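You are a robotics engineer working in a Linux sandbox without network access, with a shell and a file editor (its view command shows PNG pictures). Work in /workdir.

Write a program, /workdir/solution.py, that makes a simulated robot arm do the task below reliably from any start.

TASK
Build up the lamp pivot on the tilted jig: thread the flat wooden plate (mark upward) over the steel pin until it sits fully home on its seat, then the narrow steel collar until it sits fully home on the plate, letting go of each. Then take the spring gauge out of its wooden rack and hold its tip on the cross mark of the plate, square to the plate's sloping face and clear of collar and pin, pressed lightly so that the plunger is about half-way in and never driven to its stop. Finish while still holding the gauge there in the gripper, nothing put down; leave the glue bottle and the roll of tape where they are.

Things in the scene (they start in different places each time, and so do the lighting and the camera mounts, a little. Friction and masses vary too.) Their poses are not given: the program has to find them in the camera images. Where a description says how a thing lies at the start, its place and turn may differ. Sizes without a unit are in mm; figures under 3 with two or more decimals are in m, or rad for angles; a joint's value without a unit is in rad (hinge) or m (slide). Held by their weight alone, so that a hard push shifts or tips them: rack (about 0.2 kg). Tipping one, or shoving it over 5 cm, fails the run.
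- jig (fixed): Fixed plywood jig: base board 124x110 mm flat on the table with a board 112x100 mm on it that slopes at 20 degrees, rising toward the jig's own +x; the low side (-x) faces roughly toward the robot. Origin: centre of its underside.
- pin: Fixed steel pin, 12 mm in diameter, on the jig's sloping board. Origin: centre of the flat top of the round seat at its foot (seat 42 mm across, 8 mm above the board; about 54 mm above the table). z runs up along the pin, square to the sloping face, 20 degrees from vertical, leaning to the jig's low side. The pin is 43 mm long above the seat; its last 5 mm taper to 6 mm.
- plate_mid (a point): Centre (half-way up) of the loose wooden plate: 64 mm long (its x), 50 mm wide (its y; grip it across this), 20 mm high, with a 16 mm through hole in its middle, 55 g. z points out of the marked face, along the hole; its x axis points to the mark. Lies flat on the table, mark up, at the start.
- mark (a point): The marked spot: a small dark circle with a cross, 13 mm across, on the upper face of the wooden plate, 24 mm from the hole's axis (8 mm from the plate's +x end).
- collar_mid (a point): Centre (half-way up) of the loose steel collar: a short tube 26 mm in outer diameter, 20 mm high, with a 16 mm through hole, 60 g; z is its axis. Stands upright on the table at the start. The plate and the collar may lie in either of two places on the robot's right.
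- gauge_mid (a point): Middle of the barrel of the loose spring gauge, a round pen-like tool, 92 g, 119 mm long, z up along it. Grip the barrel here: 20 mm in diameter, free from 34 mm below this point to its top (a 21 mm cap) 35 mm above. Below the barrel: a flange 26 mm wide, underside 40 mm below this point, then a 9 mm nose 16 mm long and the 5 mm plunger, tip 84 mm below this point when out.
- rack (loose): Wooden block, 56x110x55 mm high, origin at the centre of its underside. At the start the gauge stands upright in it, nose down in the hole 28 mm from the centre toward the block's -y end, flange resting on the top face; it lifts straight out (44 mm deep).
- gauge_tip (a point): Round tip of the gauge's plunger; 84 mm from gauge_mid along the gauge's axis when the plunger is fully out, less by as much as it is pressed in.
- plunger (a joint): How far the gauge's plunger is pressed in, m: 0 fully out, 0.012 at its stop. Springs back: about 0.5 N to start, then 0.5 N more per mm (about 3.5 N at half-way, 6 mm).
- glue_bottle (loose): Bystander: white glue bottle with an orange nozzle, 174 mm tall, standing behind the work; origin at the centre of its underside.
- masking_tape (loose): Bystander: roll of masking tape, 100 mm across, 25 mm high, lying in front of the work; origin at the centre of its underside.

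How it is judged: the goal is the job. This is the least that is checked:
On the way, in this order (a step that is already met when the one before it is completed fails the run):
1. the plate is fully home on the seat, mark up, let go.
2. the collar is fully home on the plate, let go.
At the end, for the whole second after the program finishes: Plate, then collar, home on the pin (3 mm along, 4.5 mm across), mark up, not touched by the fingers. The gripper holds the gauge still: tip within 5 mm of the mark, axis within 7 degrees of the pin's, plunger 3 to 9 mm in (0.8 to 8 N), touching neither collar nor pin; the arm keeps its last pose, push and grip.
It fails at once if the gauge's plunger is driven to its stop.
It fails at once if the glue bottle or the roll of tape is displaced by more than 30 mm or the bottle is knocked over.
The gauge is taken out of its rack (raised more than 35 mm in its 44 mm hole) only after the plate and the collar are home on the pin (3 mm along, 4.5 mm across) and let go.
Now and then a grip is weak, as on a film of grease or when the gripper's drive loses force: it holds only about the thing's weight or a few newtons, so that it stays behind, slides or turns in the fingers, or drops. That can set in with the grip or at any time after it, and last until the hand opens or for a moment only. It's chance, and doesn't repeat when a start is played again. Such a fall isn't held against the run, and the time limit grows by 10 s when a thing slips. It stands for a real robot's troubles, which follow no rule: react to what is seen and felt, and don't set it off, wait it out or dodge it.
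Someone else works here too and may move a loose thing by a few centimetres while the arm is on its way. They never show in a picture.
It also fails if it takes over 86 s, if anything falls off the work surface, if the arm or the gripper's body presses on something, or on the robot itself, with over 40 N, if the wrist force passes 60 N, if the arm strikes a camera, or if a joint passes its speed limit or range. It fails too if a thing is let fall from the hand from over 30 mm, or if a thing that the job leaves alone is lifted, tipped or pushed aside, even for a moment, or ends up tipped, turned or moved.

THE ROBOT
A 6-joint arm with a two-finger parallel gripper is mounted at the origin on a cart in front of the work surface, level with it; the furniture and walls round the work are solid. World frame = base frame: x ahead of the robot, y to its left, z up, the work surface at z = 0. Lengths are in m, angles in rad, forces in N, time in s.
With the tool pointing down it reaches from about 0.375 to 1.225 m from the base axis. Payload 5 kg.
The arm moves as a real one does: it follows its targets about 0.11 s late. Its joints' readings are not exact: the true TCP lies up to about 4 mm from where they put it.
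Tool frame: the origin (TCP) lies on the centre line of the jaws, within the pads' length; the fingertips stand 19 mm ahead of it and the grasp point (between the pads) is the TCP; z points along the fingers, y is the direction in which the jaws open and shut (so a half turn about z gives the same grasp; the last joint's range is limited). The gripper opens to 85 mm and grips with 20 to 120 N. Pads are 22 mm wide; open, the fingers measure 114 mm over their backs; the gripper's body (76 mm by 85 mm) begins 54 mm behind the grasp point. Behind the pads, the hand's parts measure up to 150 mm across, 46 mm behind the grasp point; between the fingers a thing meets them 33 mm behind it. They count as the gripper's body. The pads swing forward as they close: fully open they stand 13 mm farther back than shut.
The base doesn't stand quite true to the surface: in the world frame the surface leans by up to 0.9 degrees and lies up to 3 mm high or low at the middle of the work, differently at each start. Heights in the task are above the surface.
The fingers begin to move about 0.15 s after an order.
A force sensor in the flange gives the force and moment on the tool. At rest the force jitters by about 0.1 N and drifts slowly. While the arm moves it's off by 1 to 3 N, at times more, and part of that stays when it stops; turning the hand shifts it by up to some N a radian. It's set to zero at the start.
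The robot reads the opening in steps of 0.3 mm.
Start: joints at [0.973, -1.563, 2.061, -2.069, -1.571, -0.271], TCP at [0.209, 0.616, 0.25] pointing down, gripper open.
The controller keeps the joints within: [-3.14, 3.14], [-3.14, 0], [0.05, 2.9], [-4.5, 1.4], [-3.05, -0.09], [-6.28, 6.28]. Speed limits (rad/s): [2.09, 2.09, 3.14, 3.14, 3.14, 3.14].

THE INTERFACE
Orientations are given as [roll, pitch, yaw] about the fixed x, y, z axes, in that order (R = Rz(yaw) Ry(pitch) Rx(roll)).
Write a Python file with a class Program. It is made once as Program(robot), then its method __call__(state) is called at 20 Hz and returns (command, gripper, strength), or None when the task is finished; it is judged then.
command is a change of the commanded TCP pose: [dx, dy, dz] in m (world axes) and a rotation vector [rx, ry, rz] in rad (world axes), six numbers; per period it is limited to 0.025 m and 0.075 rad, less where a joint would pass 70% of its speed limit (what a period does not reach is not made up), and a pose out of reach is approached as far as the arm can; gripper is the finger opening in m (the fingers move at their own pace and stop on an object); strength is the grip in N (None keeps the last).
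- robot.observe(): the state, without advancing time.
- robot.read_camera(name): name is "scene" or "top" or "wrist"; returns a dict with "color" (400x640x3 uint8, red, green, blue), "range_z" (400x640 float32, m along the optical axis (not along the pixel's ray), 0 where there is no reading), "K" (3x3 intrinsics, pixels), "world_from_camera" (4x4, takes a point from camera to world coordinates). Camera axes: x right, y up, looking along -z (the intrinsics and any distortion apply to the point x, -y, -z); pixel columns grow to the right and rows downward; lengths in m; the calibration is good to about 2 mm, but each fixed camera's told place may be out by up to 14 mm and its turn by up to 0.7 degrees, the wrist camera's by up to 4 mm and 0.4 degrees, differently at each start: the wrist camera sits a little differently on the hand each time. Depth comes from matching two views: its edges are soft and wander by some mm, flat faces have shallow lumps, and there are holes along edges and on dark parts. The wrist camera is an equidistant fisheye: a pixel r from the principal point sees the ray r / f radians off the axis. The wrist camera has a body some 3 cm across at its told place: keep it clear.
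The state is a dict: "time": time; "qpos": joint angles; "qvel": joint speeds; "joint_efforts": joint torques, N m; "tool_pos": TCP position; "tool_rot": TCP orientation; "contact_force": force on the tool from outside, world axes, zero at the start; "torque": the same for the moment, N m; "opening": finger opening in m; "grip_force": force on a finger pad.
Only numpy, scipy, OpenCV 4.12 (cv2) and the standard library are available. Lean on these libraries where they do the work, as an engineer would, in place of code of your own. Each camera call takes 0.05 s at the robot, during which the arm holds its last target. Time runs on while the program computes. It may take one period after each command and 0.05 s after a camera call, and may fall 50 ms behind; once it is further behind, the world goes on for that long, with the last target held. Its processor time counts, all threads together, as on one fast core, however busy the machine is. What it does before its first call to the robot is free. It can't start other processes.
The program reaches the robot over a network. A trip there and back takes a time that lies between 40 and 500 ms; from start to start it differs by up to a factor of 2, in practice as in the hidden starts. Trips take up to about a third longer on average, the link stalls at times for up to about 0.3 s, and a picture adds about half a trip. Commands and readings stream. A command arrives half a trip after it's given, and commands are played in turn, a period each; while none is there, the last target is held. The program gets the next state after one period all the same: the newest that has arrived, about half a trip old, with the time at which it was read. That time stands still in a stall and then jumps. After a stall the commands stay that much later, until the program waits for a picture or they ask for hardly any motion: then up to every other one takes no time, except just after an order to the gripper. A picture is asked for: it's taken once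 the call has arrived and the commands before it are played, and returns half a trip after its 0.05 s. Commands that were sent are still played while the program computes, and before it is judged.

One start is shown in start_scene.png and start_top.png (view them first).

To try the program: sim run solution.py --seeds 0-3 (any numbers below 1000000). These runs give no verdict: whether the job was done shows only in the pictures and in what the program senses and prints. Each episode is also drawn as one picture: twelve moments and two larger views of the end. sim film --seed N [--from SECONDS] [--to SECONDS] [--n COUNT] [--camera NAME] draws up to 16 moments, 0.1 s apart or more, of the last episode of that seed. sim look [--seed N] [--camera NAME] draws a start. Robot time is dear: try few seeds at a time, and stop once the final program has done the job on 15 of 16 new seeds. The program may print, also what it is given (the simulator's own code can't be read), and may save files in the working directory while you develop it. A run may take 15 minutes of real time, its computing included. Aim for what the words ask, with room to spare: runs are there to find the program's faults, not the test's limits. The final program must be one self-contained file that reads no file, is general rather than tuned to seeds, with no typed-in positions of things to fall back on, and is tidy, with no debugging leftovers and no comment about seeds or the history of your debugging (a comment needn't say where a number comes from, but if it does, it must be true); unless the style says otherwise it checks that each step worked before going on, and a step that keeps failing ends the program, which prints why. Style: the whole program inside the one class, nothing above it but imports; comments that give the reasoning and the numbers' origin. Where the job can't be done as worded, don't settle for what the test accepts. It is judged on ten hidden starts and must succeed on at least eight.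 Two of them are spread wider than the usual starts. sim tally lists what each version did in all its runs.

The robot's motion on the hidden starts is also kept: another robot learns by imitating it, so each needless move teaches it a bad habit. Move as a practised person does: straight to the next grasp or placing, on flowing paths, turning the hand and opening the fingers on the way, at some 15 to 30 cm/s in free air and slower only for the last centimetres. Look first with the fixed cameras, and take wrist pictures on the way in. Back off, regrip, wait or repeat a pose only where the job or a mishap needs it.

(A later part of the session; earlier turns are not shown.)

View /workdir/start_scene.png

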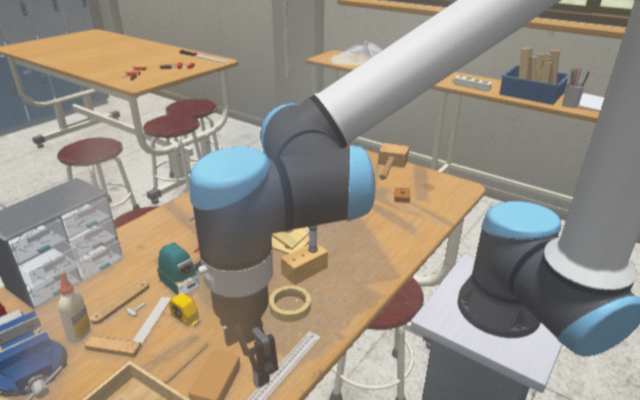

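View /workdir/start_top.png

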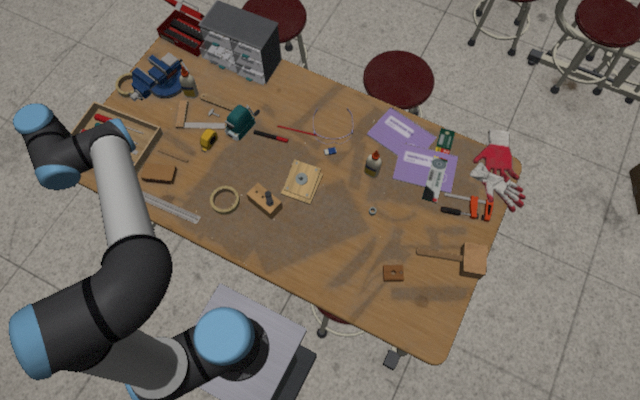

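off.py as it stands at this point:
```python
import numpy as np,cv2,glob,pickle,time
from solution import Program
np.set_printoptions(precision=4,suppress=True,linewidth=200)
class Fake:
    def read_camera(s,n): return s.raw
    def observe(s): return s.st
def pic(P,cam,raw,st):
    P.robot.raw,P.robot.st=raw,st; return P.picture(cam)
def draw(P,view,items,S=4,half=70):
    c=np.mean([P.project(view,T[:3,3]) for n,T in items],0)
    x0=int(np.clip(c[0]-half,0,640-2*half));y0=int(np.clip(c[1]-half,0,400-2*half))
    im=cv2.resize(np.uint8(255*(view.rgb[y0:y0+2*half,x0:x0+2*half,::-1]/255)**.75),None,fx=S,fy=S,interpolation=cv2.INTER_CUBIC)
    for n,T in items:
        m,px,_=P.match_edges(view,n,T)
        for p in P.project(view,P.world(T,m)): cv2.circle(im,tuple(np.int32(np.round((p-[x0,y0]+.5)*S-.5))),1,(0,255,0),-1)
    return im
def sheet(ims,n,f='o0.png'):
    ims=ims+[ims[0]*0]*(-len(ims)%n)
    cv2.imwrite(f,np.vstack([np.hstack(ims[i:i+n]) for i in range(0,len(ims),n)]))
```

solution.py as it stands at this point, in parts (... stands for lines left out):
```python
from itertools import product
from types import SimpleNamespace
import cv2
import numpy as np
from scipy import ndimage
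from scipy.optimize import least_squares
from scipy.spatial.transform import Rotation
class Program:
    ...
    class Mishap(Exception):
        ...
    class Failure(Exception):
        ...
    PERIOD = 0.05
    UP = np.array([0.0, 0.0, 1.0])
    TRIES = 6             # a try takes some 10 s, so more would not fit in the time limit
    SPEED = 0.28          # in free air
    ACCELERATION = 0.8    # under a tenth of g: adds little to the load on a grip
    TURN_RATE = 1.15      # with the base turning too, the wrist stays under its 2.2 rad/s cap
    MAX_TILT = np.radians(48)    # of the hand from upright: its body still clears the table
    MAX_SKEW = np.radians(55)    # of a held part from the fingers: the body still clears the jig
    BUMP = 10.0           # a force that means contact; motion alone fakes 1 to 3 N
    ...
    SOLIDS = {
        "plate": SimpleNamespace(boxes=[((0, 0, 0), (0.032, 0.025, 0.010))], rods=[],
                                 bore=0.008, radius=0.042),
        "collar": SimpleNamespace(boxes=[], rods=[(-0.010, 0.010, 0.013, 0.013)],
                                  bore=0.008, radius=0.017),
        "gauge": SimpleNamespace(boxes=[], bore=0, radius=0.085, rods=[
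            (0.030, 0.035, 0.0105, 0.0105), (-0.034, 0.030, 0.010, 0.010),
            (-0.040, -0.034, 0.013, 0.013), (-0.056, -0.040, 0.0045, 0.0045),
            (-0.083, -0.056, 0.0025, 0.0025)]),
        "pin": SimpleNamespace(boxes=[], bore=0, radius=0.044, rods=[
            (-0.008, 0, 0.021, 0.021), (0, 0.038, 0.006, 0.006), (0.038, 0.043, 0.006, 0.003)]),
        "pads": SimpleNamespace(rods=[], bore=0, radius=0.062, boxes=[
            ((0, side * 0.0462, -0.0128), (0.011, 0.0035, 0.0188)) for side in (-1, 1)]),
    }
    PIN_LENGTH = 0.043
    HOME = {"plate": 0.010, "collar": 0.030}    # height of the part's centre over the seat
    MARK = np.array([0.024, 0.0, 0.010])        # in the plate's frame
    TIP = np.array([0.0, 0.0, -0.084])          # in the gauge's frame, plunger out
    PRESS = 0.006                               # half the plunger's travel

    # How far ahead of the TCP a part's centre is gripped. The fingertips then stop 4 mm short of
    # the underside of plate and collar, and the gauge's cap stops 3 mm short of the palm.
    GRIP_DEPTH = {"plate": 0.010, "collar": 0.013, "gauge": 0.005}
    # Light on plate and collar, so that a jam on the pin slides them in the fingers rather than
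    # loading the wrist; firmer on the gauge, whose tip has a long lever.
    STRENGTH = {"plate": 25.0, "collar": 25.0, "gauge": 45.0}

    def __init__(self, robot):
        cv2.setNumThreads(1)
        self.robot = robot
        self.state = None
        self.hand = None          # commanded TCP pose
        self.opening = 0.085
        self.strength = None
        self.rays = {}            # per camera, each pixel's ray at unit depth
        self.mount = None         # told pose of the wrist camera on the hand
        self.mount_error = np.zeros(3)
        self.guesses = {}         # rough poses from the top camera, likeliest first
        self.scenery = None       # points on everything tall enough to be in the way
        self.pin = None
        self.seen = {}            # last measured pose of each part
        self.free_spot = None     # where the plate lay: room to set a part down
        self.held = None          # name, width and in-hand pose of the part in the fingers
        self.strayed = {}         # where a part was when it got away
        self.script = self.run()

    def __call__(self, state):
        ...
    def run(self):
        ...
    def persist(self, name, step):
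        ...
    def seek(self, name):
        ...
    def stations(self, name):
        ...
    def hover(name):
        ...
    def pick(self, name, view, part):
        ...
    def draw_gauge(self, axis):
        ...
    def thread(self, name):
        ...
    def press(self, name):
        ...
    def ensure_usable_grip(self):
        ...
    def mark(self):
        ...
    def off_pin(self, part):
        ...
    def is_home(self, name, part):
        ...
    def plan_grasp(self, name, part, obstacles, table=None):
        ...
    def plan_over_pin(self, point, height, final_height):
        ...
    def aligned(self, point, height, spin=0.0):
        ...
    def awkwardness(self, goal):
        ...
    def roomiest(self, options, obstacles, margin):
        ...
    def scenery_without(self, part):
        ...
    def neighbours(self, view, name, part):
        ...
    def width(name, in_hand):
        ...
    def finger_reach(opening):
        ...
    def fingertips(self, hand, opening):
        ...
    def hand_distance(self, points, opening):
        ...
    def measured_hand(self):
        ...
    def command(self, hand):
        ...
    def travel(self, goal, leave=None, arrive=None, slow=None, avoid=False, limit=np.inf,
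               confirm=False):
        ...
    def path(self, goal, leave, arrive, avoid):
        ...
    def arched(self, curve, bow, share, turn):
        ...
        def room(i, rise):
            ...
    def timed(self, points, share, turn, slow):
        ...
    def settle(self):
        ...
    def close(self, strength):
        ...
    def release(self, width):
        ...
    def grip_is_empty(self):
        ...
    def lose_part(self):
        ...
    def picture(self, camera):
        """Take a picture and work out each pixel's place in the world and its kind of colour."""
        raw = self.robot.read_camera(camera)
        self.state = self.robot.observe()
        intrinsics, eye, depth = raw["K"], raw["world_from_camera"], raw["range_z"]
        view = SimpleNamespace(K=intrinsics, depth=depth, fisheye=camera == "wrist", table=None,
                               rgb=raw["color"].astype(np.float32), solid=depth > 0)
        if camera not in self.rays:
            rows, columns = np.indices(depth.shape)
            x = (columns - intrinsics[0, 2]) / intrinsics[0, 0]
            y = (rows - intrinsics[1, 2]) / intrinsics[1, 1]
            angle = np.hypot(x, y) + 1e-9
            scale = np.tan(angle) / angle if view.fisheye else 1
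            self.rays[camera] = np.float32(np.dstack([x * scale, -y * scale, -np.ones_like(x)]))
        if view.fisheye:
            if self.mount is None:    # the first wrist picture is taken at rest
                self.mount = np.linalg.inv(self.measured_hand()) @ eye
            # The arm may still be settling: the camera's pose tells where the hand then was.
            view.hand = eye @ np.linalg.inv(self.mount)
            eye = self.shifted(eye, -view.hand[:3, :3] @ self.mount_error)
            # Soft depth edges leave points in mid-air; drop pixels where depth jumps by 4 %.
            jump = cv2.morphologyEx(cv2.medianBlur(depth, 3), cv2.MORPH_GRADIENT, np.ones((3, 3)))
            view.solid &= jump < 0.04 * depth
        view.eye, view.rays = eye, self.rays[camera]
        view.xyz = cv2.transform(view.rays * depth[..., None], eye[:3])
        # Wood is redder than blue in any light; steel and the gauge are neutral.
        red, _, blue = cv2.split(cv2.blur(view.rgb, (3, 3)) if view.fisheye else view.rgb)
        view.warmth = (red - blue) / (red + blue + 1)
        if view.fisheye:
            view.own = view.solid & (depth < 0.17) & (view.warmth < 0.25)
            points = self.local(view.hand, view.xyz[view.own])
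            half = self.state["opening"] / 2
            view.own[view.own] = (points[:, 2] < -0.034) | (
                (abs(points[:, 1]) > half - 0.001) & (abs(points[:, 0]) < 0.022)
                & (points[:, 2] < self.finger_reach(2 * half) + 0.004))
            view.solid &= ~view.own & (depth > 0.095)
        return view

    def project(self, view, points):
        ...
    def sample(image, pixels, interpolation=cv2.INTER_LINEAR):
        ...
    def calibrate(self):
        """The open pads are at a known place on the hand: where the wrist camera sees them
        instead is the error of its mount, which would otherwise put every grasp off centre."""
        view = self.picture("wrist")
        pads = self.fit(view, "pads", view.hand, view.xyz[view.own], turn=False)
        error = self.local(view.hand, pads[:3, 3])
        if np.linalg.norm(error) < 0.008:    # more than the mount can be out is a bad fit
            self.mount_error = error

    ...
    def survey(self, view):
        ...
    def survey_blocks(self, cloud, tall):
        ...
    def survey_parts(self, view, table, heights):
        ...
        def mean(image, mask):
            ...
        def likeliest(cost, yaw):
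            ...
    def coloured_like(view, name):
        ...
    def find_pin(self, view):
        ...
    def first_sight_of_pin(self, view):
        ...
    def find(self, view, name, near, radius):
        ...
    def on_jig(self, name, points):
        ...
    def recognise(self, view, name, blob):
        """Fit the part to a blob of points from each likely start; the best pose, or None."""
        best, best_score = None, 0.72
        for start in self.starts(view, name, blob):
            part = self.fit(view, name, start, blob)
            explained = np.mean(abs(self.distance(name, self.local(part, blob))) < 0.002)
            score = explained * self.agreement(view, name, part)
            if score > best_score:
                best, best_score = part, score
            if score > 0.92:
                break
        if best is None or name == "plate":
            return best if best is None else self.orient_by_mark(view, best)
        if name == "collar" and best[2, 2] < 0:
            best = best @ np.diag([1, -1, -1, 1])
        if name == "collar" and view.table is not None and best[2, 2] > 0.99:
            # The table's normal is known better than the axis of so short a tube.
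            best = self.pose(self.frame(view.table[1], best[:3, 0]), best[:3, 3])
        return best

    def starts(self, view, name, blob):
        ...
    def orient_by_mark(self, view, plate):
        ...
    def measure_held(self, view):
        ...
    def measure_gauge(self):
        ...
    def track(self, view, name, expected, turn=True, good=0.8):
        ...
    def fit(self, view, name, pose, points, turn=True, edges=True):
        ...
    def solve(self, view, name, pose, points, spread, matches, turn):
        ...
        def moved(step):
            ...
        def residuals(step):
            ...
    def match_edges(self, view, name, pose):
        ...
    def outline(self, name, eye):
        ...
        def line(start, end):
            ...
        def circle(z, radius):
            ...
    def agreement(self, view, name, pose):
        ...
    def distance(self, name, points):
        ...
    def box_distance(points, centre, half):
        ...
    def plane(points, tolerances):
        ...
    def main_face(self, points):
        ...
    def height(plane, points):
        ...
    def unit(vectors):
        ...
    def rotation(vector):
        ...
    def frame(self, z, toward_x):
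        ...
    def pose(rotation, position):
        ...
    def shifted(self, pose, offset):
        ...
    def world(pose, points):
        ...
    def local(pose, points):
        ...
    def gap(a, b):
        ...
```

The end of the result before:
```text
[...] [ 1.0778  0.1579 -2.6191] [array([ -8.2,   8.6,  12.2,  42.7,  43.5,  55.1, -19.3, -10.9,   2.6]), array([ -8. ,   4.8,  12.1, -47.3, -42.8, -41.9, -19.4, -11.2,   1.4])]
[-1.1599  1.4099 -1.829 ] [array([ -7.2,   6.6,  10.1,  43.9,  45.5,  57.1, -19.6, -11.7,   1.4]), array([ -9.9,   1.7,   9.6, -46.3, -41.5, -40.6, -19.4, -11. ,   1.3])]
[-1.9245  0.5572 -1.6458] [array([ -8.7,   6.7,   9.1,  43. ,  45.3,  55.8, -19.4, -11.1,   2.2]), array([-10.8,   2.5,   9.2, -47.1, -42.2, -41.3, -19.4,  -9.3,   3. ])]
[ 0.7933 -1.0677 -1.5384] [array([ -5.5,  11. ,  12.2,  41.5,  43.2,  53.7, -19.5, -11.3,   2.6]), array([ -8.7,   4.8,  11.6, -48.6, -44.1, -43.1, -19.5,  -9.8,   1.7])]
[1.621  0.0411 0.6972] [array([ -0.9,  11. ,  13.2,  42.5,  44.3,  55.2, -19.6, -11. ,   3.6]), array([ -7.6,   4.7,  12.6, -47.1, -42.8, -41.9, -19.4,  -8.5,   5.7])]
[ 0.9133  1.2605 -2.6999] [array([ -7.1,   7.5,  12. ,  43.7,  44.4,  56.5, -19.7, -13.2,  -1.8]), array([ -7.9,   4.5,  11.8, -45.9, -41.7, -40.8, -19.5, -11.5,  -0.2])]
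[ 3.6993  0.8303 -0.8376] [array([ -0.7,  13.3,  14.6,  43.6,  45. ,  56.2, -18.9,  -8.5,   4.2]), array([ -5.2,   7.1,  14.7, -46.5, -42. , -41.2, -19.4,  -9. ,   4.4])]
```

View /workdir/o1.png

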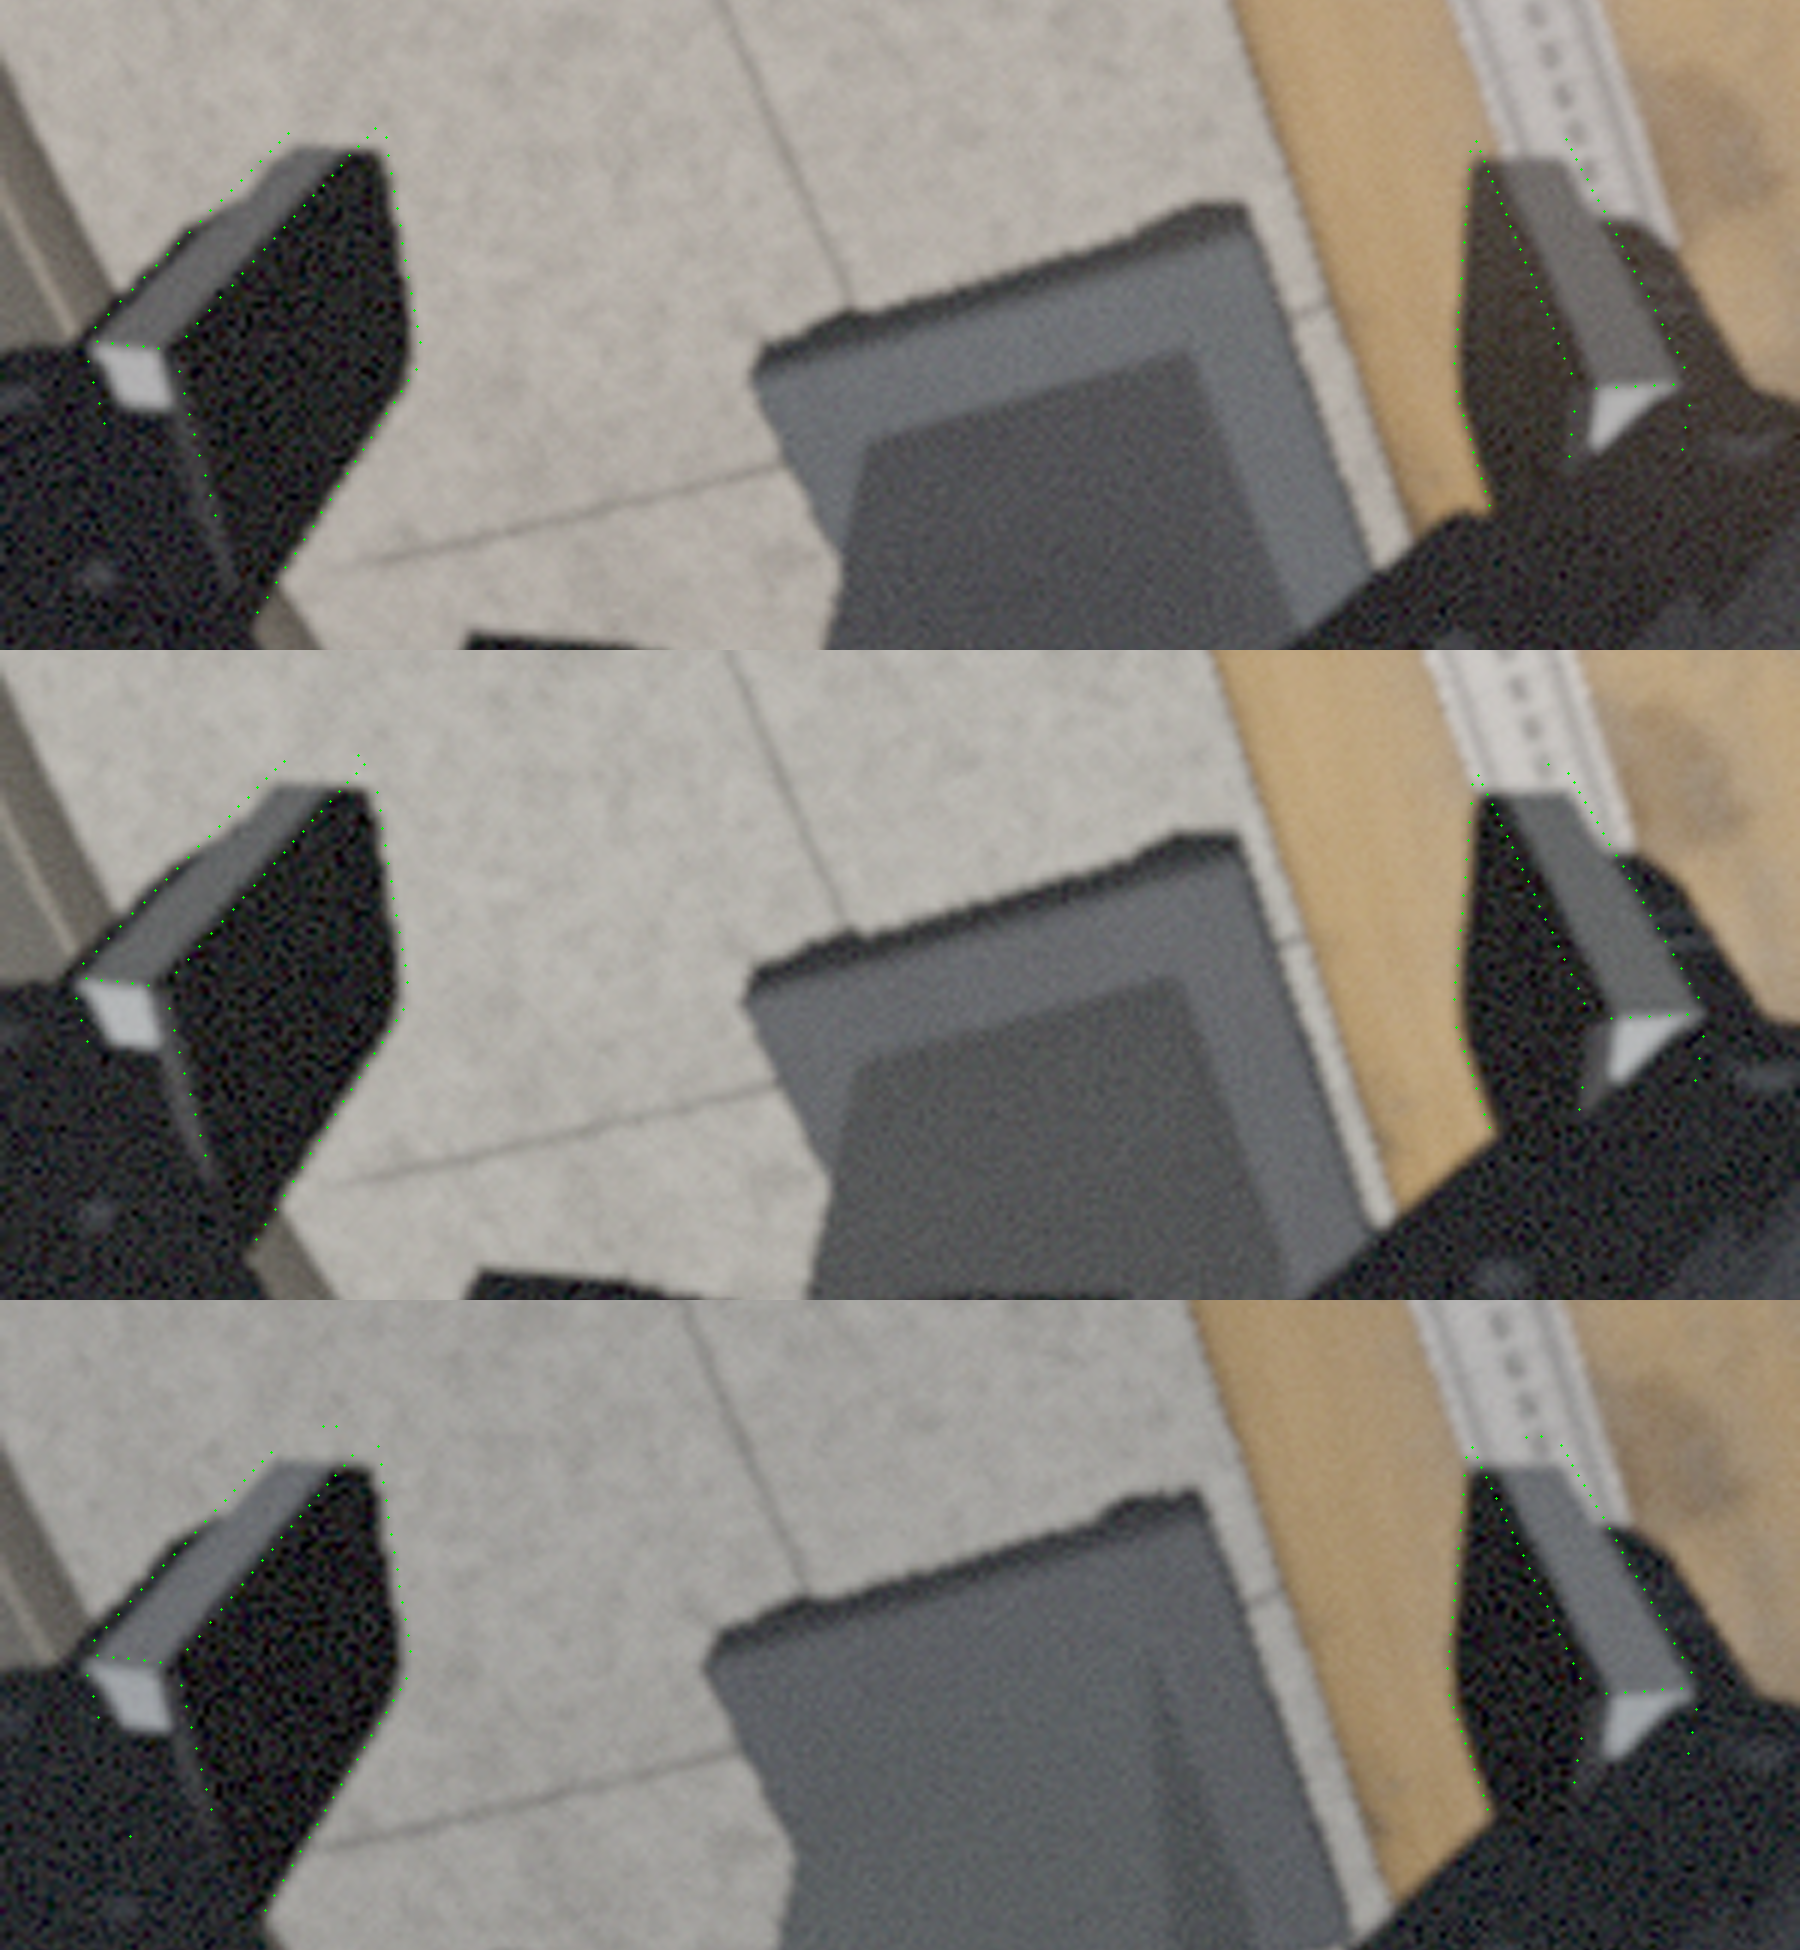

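```bash
cd /workdir; python3 - <<'E'
s=open('solution.py').read()
s=s.replace("""        pads = self.fit(view, "pads", view.hand, view.xyz[view.own], turn=False)
""","""        points = view.xyz[view.own]
        points = points[self.local(view.hand, points)[:, 2] > -0.020]    # ahead of the links
        pads = self.fit(view, "pads", view.hand, points, turn=False)
""").replace("score > 0.92","score > 0.84").replace('"gauge": 0.005}','"gauge": 0.006}').replace("stops 3 mm short of the palm","stops 4 mm short of the palm")
open('solution.py','w').write(s)
E
cat > harness.txt <<'E'

import pickle, time, traceback
np.set_printoptions(precision=1,suppress=True,linewidth=200)
_P=Program
class Program(_P):
    def __init__(s,robot):
        s.pics=[];s.tr=[];s.inj=None;s.t_held=None
        class W:
            def read_camera(_,n):
                r=robot.read_camera(n);s.pics.append(dict(cam=n,raw=r,st=robot.observe(),fits=[],ctx=pickle.dumps({k:getattr(s,k) for k in('hand','mount','mount_error','pin','seen','held','strayed','guesses','scenery','free_spot','opening')})));return r
            def observe(_): return robot.observe()
        super().__init__(W())
    def note(s,kind,name,T,view):
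        s.pics[-1]['fits'].append((kind,name,T))
        if T is None: print('  %.1f #%d %s %s NONE'%(s.state['time'],len(s.pics)-1,kind,name))
        elif VERB:
            H=np.linalg.inv(view.hand)@T;Q=np.linalg.inv(s.pin)@T
            print('  %.1f #%d %s %s hand'%(s.state['time'],len(s.pics)-1,kind,name),H[:3,3]*1e3,H[:3,2]*57.3,'pin',Q[:3,3]*1e3,Q[:2,2]*57.3)
        return T
    def track(s,view,name,*a,**k): return s.note('track',name,super().track(view,name,*a,**k),view)
    def find(s,view,name,*a,**k): return s.note('find',name,super().find(view,name,*a,**k),view)
    def save(s):
        pickle.dump((s.pics,np.array(s.tr)),open('d/run_%s.pkl'%s.id,'wb'))
    def __call__(s,st):
        try: o=super().__call__(st)
        except Exception: print(traceback.format_exc());o=None
        if not s.tr: s.id='%05d'%(abs(s.pics[0]['raw']['world_from_camera'][0,3])*1e7%1e5);print('id',s.id)
        s.tr.append(np.r_[st['time'],st['tool_pos'],s.hand[:3,3],st['contact_force'],st['opening'],st['grip_force'],st['qpos'],st['tool_rot']])
        if o is None: s.save()
        elif INJECT: o=INJECT(s,st,o)
        return o
    def __del__(s): pass
VERB=1;INJECT=None
E
cat > r.sh <<'E'
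cat solution.py harness.txt > dev.py; [ -n "$2" ] && echo "$2" >> dev.py; sim run dev.py --seeds $1
E
sh r.sh 0-1
```

```text
seed 0: ran (29.37 s, 0.62 s of it while the program computed)
  peaks (forces smoothed over 0.04 s; joint_speed as a share of its limit): {'wrist_N': 6.06, 'joint_speed': 0.37}
  printed:
    id 59189
      4.7 #2 find plate hand [-0.7 -0.6 61.5] [ -0.3   0.8 -57.3] pin [  68.5 -122.   -71.3] [20.4 -0.3]
      8.0 #3 track plate hand [ 0.  -0.  10.2] [ -0.1   0.2 -57.3] pin [ 16.5 -48.9  76.9] [0.2 0. ]
      8.0 #3 track pin hand [59.6 -4.  81.9] [  0.3   1.  -57.3] pin [-12.5   3.3   5.2] [0.8 0.7]
      11.2 #4 track plate hand [ 1.2 -2.6 59.7] [  0.2   0.  -57.3] pin [-2.3 -0.1  9.7] [-0.3  0.2]
      13.3 #5 find collar hand [-5.6 12.2 65.7] [ -0.8   0.4 -57.3] pin [  88.  -260.8  -78.8] [19.5 -0.5]
      16.8 #6 track collar hand [-0.2 -0.3 12.9] [  1.2   1.3 -57.3] pin [  8.9 -28.2  76.9] [0.6 1.7]
      16.8 #6 track pin hand [28.8  3.6 89.7] [  0.   -0.  -57.3] pin [-0.4 -0.4  0.1] [0. 0.]
      19.3 #7 track collar hand [-0.  -2.9 43. ] [  2.1   1.2 -57.2] pin [-1.9 -0.  29.6] [-0.4  0.8]
      21.2 #8 find gauge hand [ 4.7  6.1 77.3] [  0.    0.8 -57.3] pin [-78.6 185.6  73.6] [19.4  0.3]
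      23.6 #9 track gauge hand [-0.6  0.1  6. ] [  0.1   0.6 -57.3] pin [-58.8 185.5 127.1] [19.8  0.6]
      25.8 #10 track gauge hand [-0.6  0.1  5.9] [  0.    0.6 -57.3] pin [  6.6 -21.5 143.8] [ 0.1 -0.1]
      25.8 #10 track plate hand [ 23.4  -0.1 139.8] [  0.2   0.6 -57.3] pin [-2.8  0.8 10. ] [0.1 0.2]
      27.9 #11 track gauge hand [-0.6  0.1  5.9] [ -0.    0.9 -57.3] pin [  8.5 -20.3  98.1] [0.3 0.1]
      27.9 #11 track plate hand [23.1 -1.6 94. ] [  0.4   0.7 -57.3] pin [-2.3  0.8 10. ] [-0.1  0.4]
    Tip 1.0 mm from the mark, 0.3 deg off square, plunger 6.1 mm in, 2.9 N.
    Done: plate and collar are home and the gauge is held on the mark.
seed 1: ran (32.34 s, 0.88 s of it while the program computed)
  peaks (forces smoothed over 0.04 s; joint_speed as a share of its limit): {'wrist_N': 6.09, 'joint_speed': 0.47}
  printed:
    id 62288
      4.7 #2 find plate hand [15.3 18.  63.5] [  1.1   0.4 -57.3] pin [ -30.7 -293.1  -37.7] [20.5 -0.7]
      9.4 #3 track plate hand [ 0.3 -0.1 10.1] [  0.2  -0.  -57.3] pin [ 14.6 -48.2  78.2] [-0.1  0.2]
      9.4 #3 track pin hand [34.4 -0.7 90.6] [ -2.4   0.1 -57.3] pin [  0.2 -17.4  -2.3] [ 1.1 -2.1]
      12.3 #4 track plate hand [ 1.4 -2.2 59.5] [  0.4  -0.3 -57.3] pin [-2.1  0.4  9.9] [-0.3  0.1]
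      14.0 #5 find collar hand [-7.   0.8 64.4] [ -0.7   0.6 -57.3] pin [-221.9 -179.2   32.5] [19.4 -0.5]
      17.2 #6 track collar hand [-0.2 -0.4 13.3] [  1.6   1.3 -57.3] pin [  1.2 -25.7  77.8] [0.8 1.9]
      17.2 #6 track pin hand [24.5  6.  90.9] [  0.   -0.  -57.3] pin [-0.1 -0.1  0.1] [0. 0.]
      19.6 #7 track collar hand [ 0.1 -3.  43.2] [  2.2   1.7 -57.2] pin [-2.   0.4 29.8] [0.2 0.7]
      21.8 #8 find gauge hand [ 0.9 10.7 81.6] [ -0.4   0.9 -57.3] pin [ 34.4 247.7  32.9] [19.5 -0.1]
      24.1 #9 track gauge hand [-0.5 -0.2  8.5] [  0.3   0.6 -57.3] pin [ 53.2 247.2  84.1] [20.   0.4]
      26.4 #10 track gauge hand [-0.6 -0.1  8.5] [  0.3   0.7 -57.3] pin [  2.8 -21.2 143.4] [ 0.2 -0. ]
      26.4 #10 track plate hand [ 21.6   0.6 141.7] [  0.9   0.2 -57.3] pin [-2.   1.4 10.3] [-0.5  0.4]
      28.4 #11 track gauge hand [ 0.6 -0.2  4.7] [  0.8   0.7 -57.3] pin [  5.2 -20.2 102.4] [-0.1  0.5]
      28.4 #11 track plate hand [22.6 -1.9 97. ] [  0.7   0.5 -57.3] pin [-2.   1.2 10.2] [-0.3  0.3]
      29.3 #12 track gauge hand [ 1.9 -0.2  1.1] [  1.3   0.7 -57.3] pin [  5.3 -20.2 101.9] [-0.2  0.5]
      29.3 #12 track plate hand [23.  -2.1 93.1] [  1.2   0.4 -57.3] pin [-1.9  1.1 10.2] [-0.4  0.2]
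      30.1 #13 track gauge hand [ 2.6 -0.2 -0.7] [  1.6   0.6 -57.3] pin [  5.5 -20.9 100.3] [-0.2  0.3]
      30.1 #13 track plate hand [23.7 -2.  89.9] [  1.3   0.7 -57.3] pin [-1.9  1.  10.2] [ 0. -0.]
      30.9 #14 track gauge hand [ 2.6 -0.2 -0.5] [  1.5   0.8 -57.3] pin [  6.  -21.7  98.1] [ 0.2 -0.1]
      30.9 #14 track plate hand [24.2 -2.  87.9] [  1.4   0.3 -57.3] pin [-1.9  1.  10.3] [-0.3 -0.2]
    Tip 0.3 mm from the mark, 0.2 deg off square, plunger 6.2 mm in, 3.6 N.
    Done: plate and collar are home and the gauge is held on the mark.
seed 0 drawn, picture: /workdir/pics/film_13_0.png
seed 1 drawn, picture: /workdir/pics/film_13_1.png
2 run
```

View /workdir/pics/film_13_1.png

```bash
cd /workdir; cat > show.py <<'E'
from off import *
import sys
def load(id): return pickle.load(open(f'd/run_{id}.pkl','rb'))
def at(pics,i):
    P=Program(Fake());P.__dict__.update(pickle.loads(pics[i]['ctx']));return P,pic(P,pics[i]['cam'],pics[i]['raw'],pics[i]['st'])
if __name__=='__main__':
    pics,tr=load(sys.argv[1]);ims=[]
    for i in map(int,sys.argv[2:]):
        P,v=at(pics,i);it=list({n:T for k,n,T in pics[i]['fits'] if T is not None}.items())
        im=draw(P,v,it,S=3,half=100) if it and all(T is not None for _,_,T in pics[i]['fits'][-1:]) else cv2.resize(np.vstack([pics[i]['raw']['color'][...,::-1],np.zeros((240,640,3),'u1')]),(600,600))
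        ims.append(cv2.putText(im,str(i),(5,25),0,1,(0,0,255),2))
    sheet(ims,3)
E
python3 show.py 62288 3 4 6 7 9 10 11 13 14; python3 - <<'E'
from show import *
np.set_printoptions(precision=2,threshold=100000)
for id,a in (('62288',[(5,7),(10.4,11.9),(22.4,40)]),('59189',[(21.8,40)])):
  _,tr=load(id)
  for t0,t1 in a:
    m=(tr[:,0]>t0)&(tr[:,0]<t1);x=tr[m][::3];print(np.c_[x[:,0],x[:,3]*1e3,x[:,6]*1e3,x[:,7:10],x[:,10]*1e3,x[:,11]])
E
```

View /workdir/o0.png

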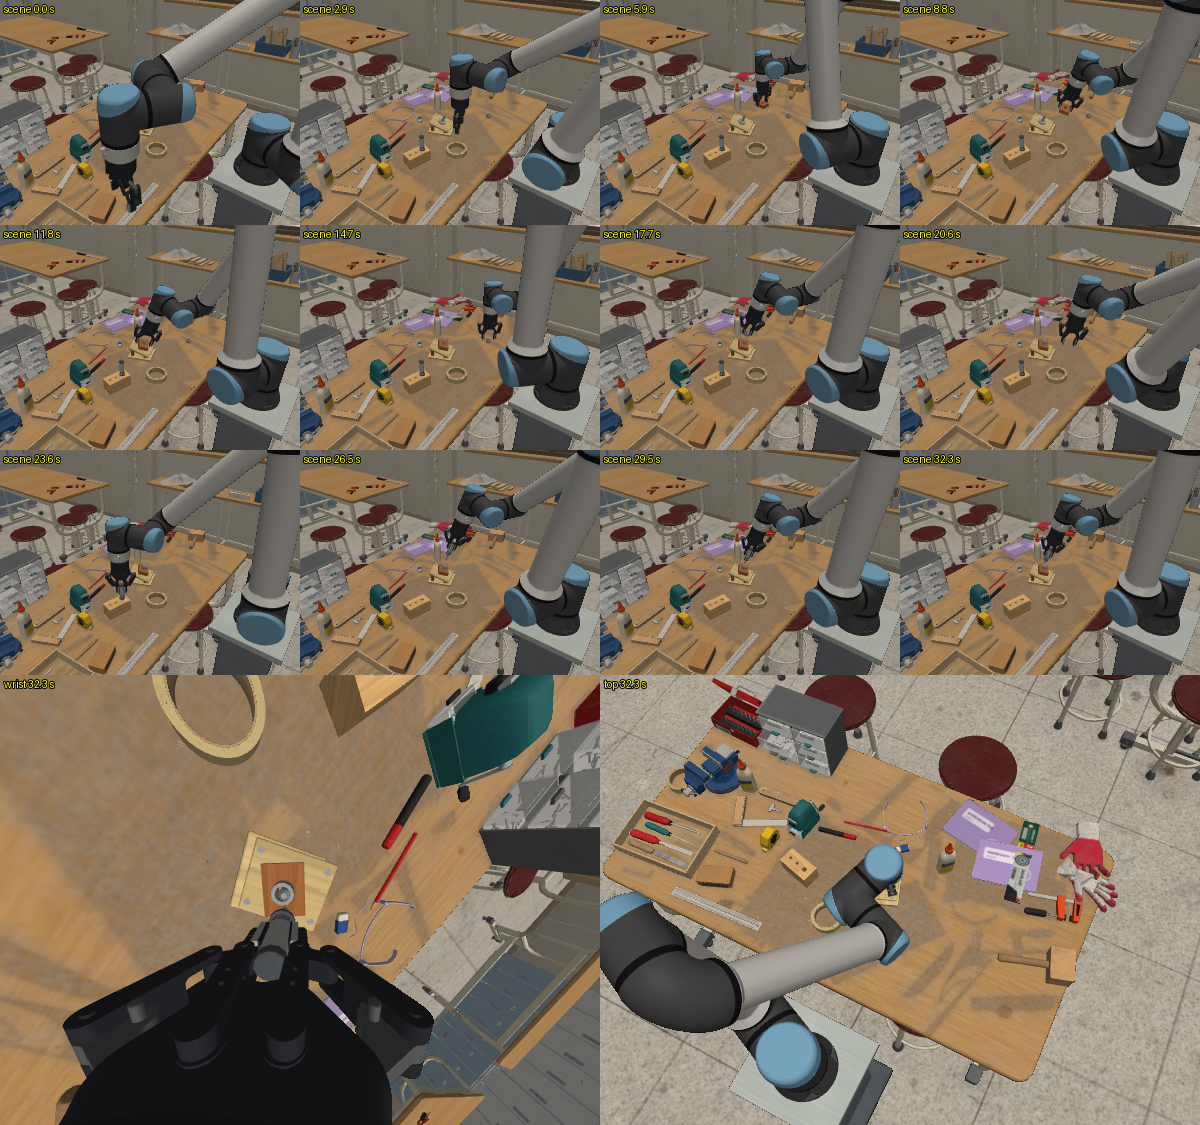

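```text
[[ 5.04 65.28 46.81 -9.35  0.79  0.92 78.06  0.  ]
 [ 5.19 56.76 33.26 -8.65  0.13  1.71 78.06  0.  ]
 [ 5.31 48.7  21.72 -9.29  0.42  1.03 78.06  0.  ]
 [ 5.5  32.39 18.02 -9.07  0.01  0.46 78.06  0.  ]
 [ 5.64 22.04 18.02 -8.42  0.88 -0.65 78.06  0.  ]
 [ 5.78 18.25 18.02 -8.77  0.63  0.2  78.06  0.  ]
 [ 5.94 18.01 18.02 -9.32  0.71  0.84 56.85  0.  ]
 [ 6.09 18.15 19.01 -8.9   0.64  2.07 49.5  27.61]
 [ 6.23 18.16 30.12 -8.62  0.59  1.99 49.5  27.61]
 [ 6.38 19.84 36.85 -9.58  0.83 -1.94 49.5  27.3 ]
 [ 6.55 30.08 46.48 -7.61  1.65 -0.24 49.5  27.3 ]
 [ 6.69 37.4  56.59 -8.44 -0.94  0.49 49.5  27.3 ]
 [ 6.84 47.02 65.92 -8.12  1.17 -3.23 49.5  27.29]
 [ 6.97 56.   73.29 -9.47  0.63 -0.07 49.5  27.28]]
[[ 10.43 102.09  88.2    0.76   5.88   2.17  49.5   27.3 ]
 [ 10.57  95.22  81.33   0.62   5.89   1.2   49.5   27.3 ]
 [ 10.7   89.49  74.46   0.62   5.57   2.25  49.5   27.3 ]
 [ 10.87  81.87  71.37  -0.1    6.1    1.7   49.5   27.3 ]
 [ 11.03  74.7   71.37   0.59   5.77   1.51  49.5   27.3 ]
 [ 11.17  71.6   71.37   1.21   5.43   1.38  49.5   27.3 ]
 [ 11.32  71.32  71.37   0.86   5.76   1.86  49.5   27.3 ]
 [ 11.47  71.32  72.24   0.61   5.44   1.58  49.5   27.3 ]
 [ 11.62  71.37  84.88   0.58   5.79   2.09  65.28   0.  ]
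 [ 11.78  73.   108.93   1.34   6.16   0.86  65.55   0.  ]]
[[ 22.43 131.62 104.22   3.72   5.8   -0.93  47.87   0.  ]
 [ 22.58 114.66 100.25   4.1    7.1    1.    47.87   0.  ]
 [ 22.73 103.64 100.25   3.01   5.55  -0.43  47.87   0.  ]
 [ 22.88 100.44 100.25   3.28   6.75   0.63  47.33   0.  ]
 [ 23.03 100.25 100.25   3.11   6.56   0.23  24.75   0.  ]
 [ 23.19 100.35 101.13   3.07   6.74   1.95  19.04  44.02]
 [ 23.33 100.32 114.03   3.01   6.98   0.28  19.31  22.9 ]
 [ 23.49 102.21 140.72   3.29   5.67  -1.6   19.86   3.47]
 [ 23.63 114.48 158.79   1.89   5.87  -3.04  19.86   3.44]
 [ 23.77 137.79 163.21   3.24   5.88  -0.27  19.86   3.42]
 [ 24.25 162.18 170.77   2.98   6.51  -1.32  19.86   3.42]
 [ 24.4  164.55 182.16   3.97   6.47  -2.15  19.86   3.42]
 [ 24.55 170.97 194.71   4.99   7.05  -2.31  19.86   3.42]
 [ 24.71 182.92 205.53   3.88   9.02  -1.71  19.86   3.42]
 [ 24.84 194.03 214.6    2.12   7.91  -1.09  19.86   3.42]
 [ 25.   205.6  221.44   3.8    6.37  -1.12  19.86   3.42]
 [ 25.16 215.06 225.36   3.05   7.33   0.01  19.86   3.42]
 [ 25.3  221.29 225.76   1.61   7.12   0.86  19.86   3.41]
 [ 25.45 225.04 222.59   0.35   5.16   0.12  19.86   3.4 ]
 [ 25.6  225.44 216.13   0.17   5.33   0.73  19.86   3.4 ]
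 [ 25.75 222.58 206.79   0.44   5.71  -0.42  19.86   3.4 ]
 [ 25.9  216.43 198.3    1.64   6.09   0.62  19.86   3.4 ]
 [ 26.03 208.5  193.13   1.78   4.58   1.81  19.86   3.39]
 [ 26.48 193.04 184.72   0.79   5.59   1.49  19.86   3.39]
 [ 26.68 191.88 168.5    0.34   5.04   2.08  19.86   3.37]
 [ 26.8  183.96 165.21  -0.41   4.88   2.76  19.86   3.35]
 [ 26.98 168.59 163.51   0.6    5.99   0.76  19.86   3.35]
 [ 27.11 166.22 161.82   0.57   5.14   1.72  19.86   3.35]
 [ 27.26 164.6  160.13   0.46   5.21   1.39  19.86   3.35]
 [ 27.41 162.91 158.44   0.59   5.92   1.6   19.86   3.35]
 [ 27.56 161.22 156.75   1.11   5.45   1.4   19.86   3.35]
 [ 27.7  159.63 155.22   0.85   5.4    1.75  19.86   3.32]
 [ 27.87 157.81 154.94  -0.06   5.69   2.29  19.86   3.28]
 [ 28.02 156.14 154.94   0.4    5.67   2.84  19.86   3.4 ]
 [ 28.48 154.94 154.08   0.57   5.41   2.62  19.86   3.41]
 [ 28.63 154.88 152.67   0.54   5.47   2.58  19.86   3.41]
 [ 28.77 154.05 151.34   0.5    5.05   2.51  19.86   3.42]
 [ 28.93 152.62 151.34   0.46   5.4    2.55  19.86   3.44]
 [ 29.4  151.32 150.46   0.48   5.74   2.19  19.86   3.44]
 [ 29.55 151.25 149.02   0.39   5.94   2.6   19.86   3.45]
 [ 29.69 150.29 148.14   0.59   5.77   2.04  19.86   3.43]
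 [ 29.84 148.99 148.14   0.04   5.27   2.9   18.77  46.66]
 [ 30.32 148.15 147.01  -0.54   5.76   3.64  18.77  46.72]
 [ 30.46 147.98 146.29  -0.42   5.79   3.27  18.77  46.72]
 [ 30.62 146.89 146.29  -0.28   5.61   4.12  18.77  46.77]]
[[ 21.88 145.51 111.85  -4.04  -0.72   0.19  47.87   0.  ]
 [ 22.02 126.21 104.26  -4.11   0.43  -0.55  47.87   0.  ]
 [ 22.15 114.79 104.26  -4.48   0.34  -0.45  47.87   0.  ]
 [ 22.15 114.79 104.26  -4.48   0.34  -0.45  47.87   0.  ]
 [ 22.46 104.3  104.26  -4.1    0.61   0.09  38.35   0.  ]
 [ 22.62 104.4  104.26  -4.62   0.18   2.25  19.04  43.8 ]
 [ 22.77 104.38 107.72  -4.51   0.15   2.36  19.04  43.78]
 [ 22.93 104.39 125.79  -4.17   0.38   2.41  19.04  43.78]
 [ 23.06 105.33 152.48  -4.9   -0.32  -1.17  19.04  43.88]
 [ 23.23 118.51 165.38  -5.57   0.83  -2.39  19.04  43.89]
 [ 23.75 166.19 169.79  -4.93   0.02  -1.52  19.04  43.89]
 [ 23.89 166.21 181.13  -4.24  -0.16  -1.94  19.04  43.89]
 [ 24.05 168.61 196.91  -3.67   0.75  -2.71  19.04  43.89]
 [ 24.06 168.96 210.89  -3.6    0.36  -2.95  19.04  43.89]
 [ 24.36 185.51 221.33  -4.98  -0.    -0.85  19.04  43.87]
 [ 24.49 189.39 227.3   -2.19   0.61  -2.45  19.04  43.88]
 [ 24.63 202.53 227.09  -4.13   1.74  -1.66  19.04  43.87]
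 [ 24.79 215.83 219.69  -6.38  -0.7   -1.11  19.04  43.87]
 [ 24.95 224.68 207.34  -4.77   0.94  -2.24  19.04  43.88]
 [ 25.09 227.54 197.51  -4.68   0.98  -2.97  19.04  43.88]
 [ 25.24 224.28 193.28  -3.71  -3.25  -1.11  19.04  43.88]
 [ 25.78 194.28 179.06  -3.7    0.32  -2.37  19.04  43.89]
 [ 26.1  194.1  166.96  -4.28  -0.24  -1.59  19.04  43.89]
 [ 26.25 189.44 165.12  -4.29  -0.38  -0.86  19.04  43.89]
 [ 26.41 173.63 163.43  -3.04  -0.94  -3.47  19.04  43.89]
 [ 26.55 166.61 161.73  -3.61  -0.33  -3.41  19.04  43.89]
 [ 26.7  164.52 160.04  -3.93   0.17  -2.81  19.04  43.89]
 [ 26.86 162.74 158.35  -4.35  -0.28  -2.52  19.04  43.89]
 [ 26.92 162.08 156.65  -3.84  -0.14  -2.76  19.04  43.89]
 [ 27.16 159.42 155.41  -4.22  -0.33  -1.73  19.04  43.94]
 [ 27.31 158.64 155.41  -4.36   0.06  -1.51  19.04  44.02]
 [ 27.43 157.53 155.41  -4.61   0.44  -0.58  19.04  44.08]
 [ 27.61 155.79 155.41  -5.22   0.41   0.38  19.04  44.16]]
```

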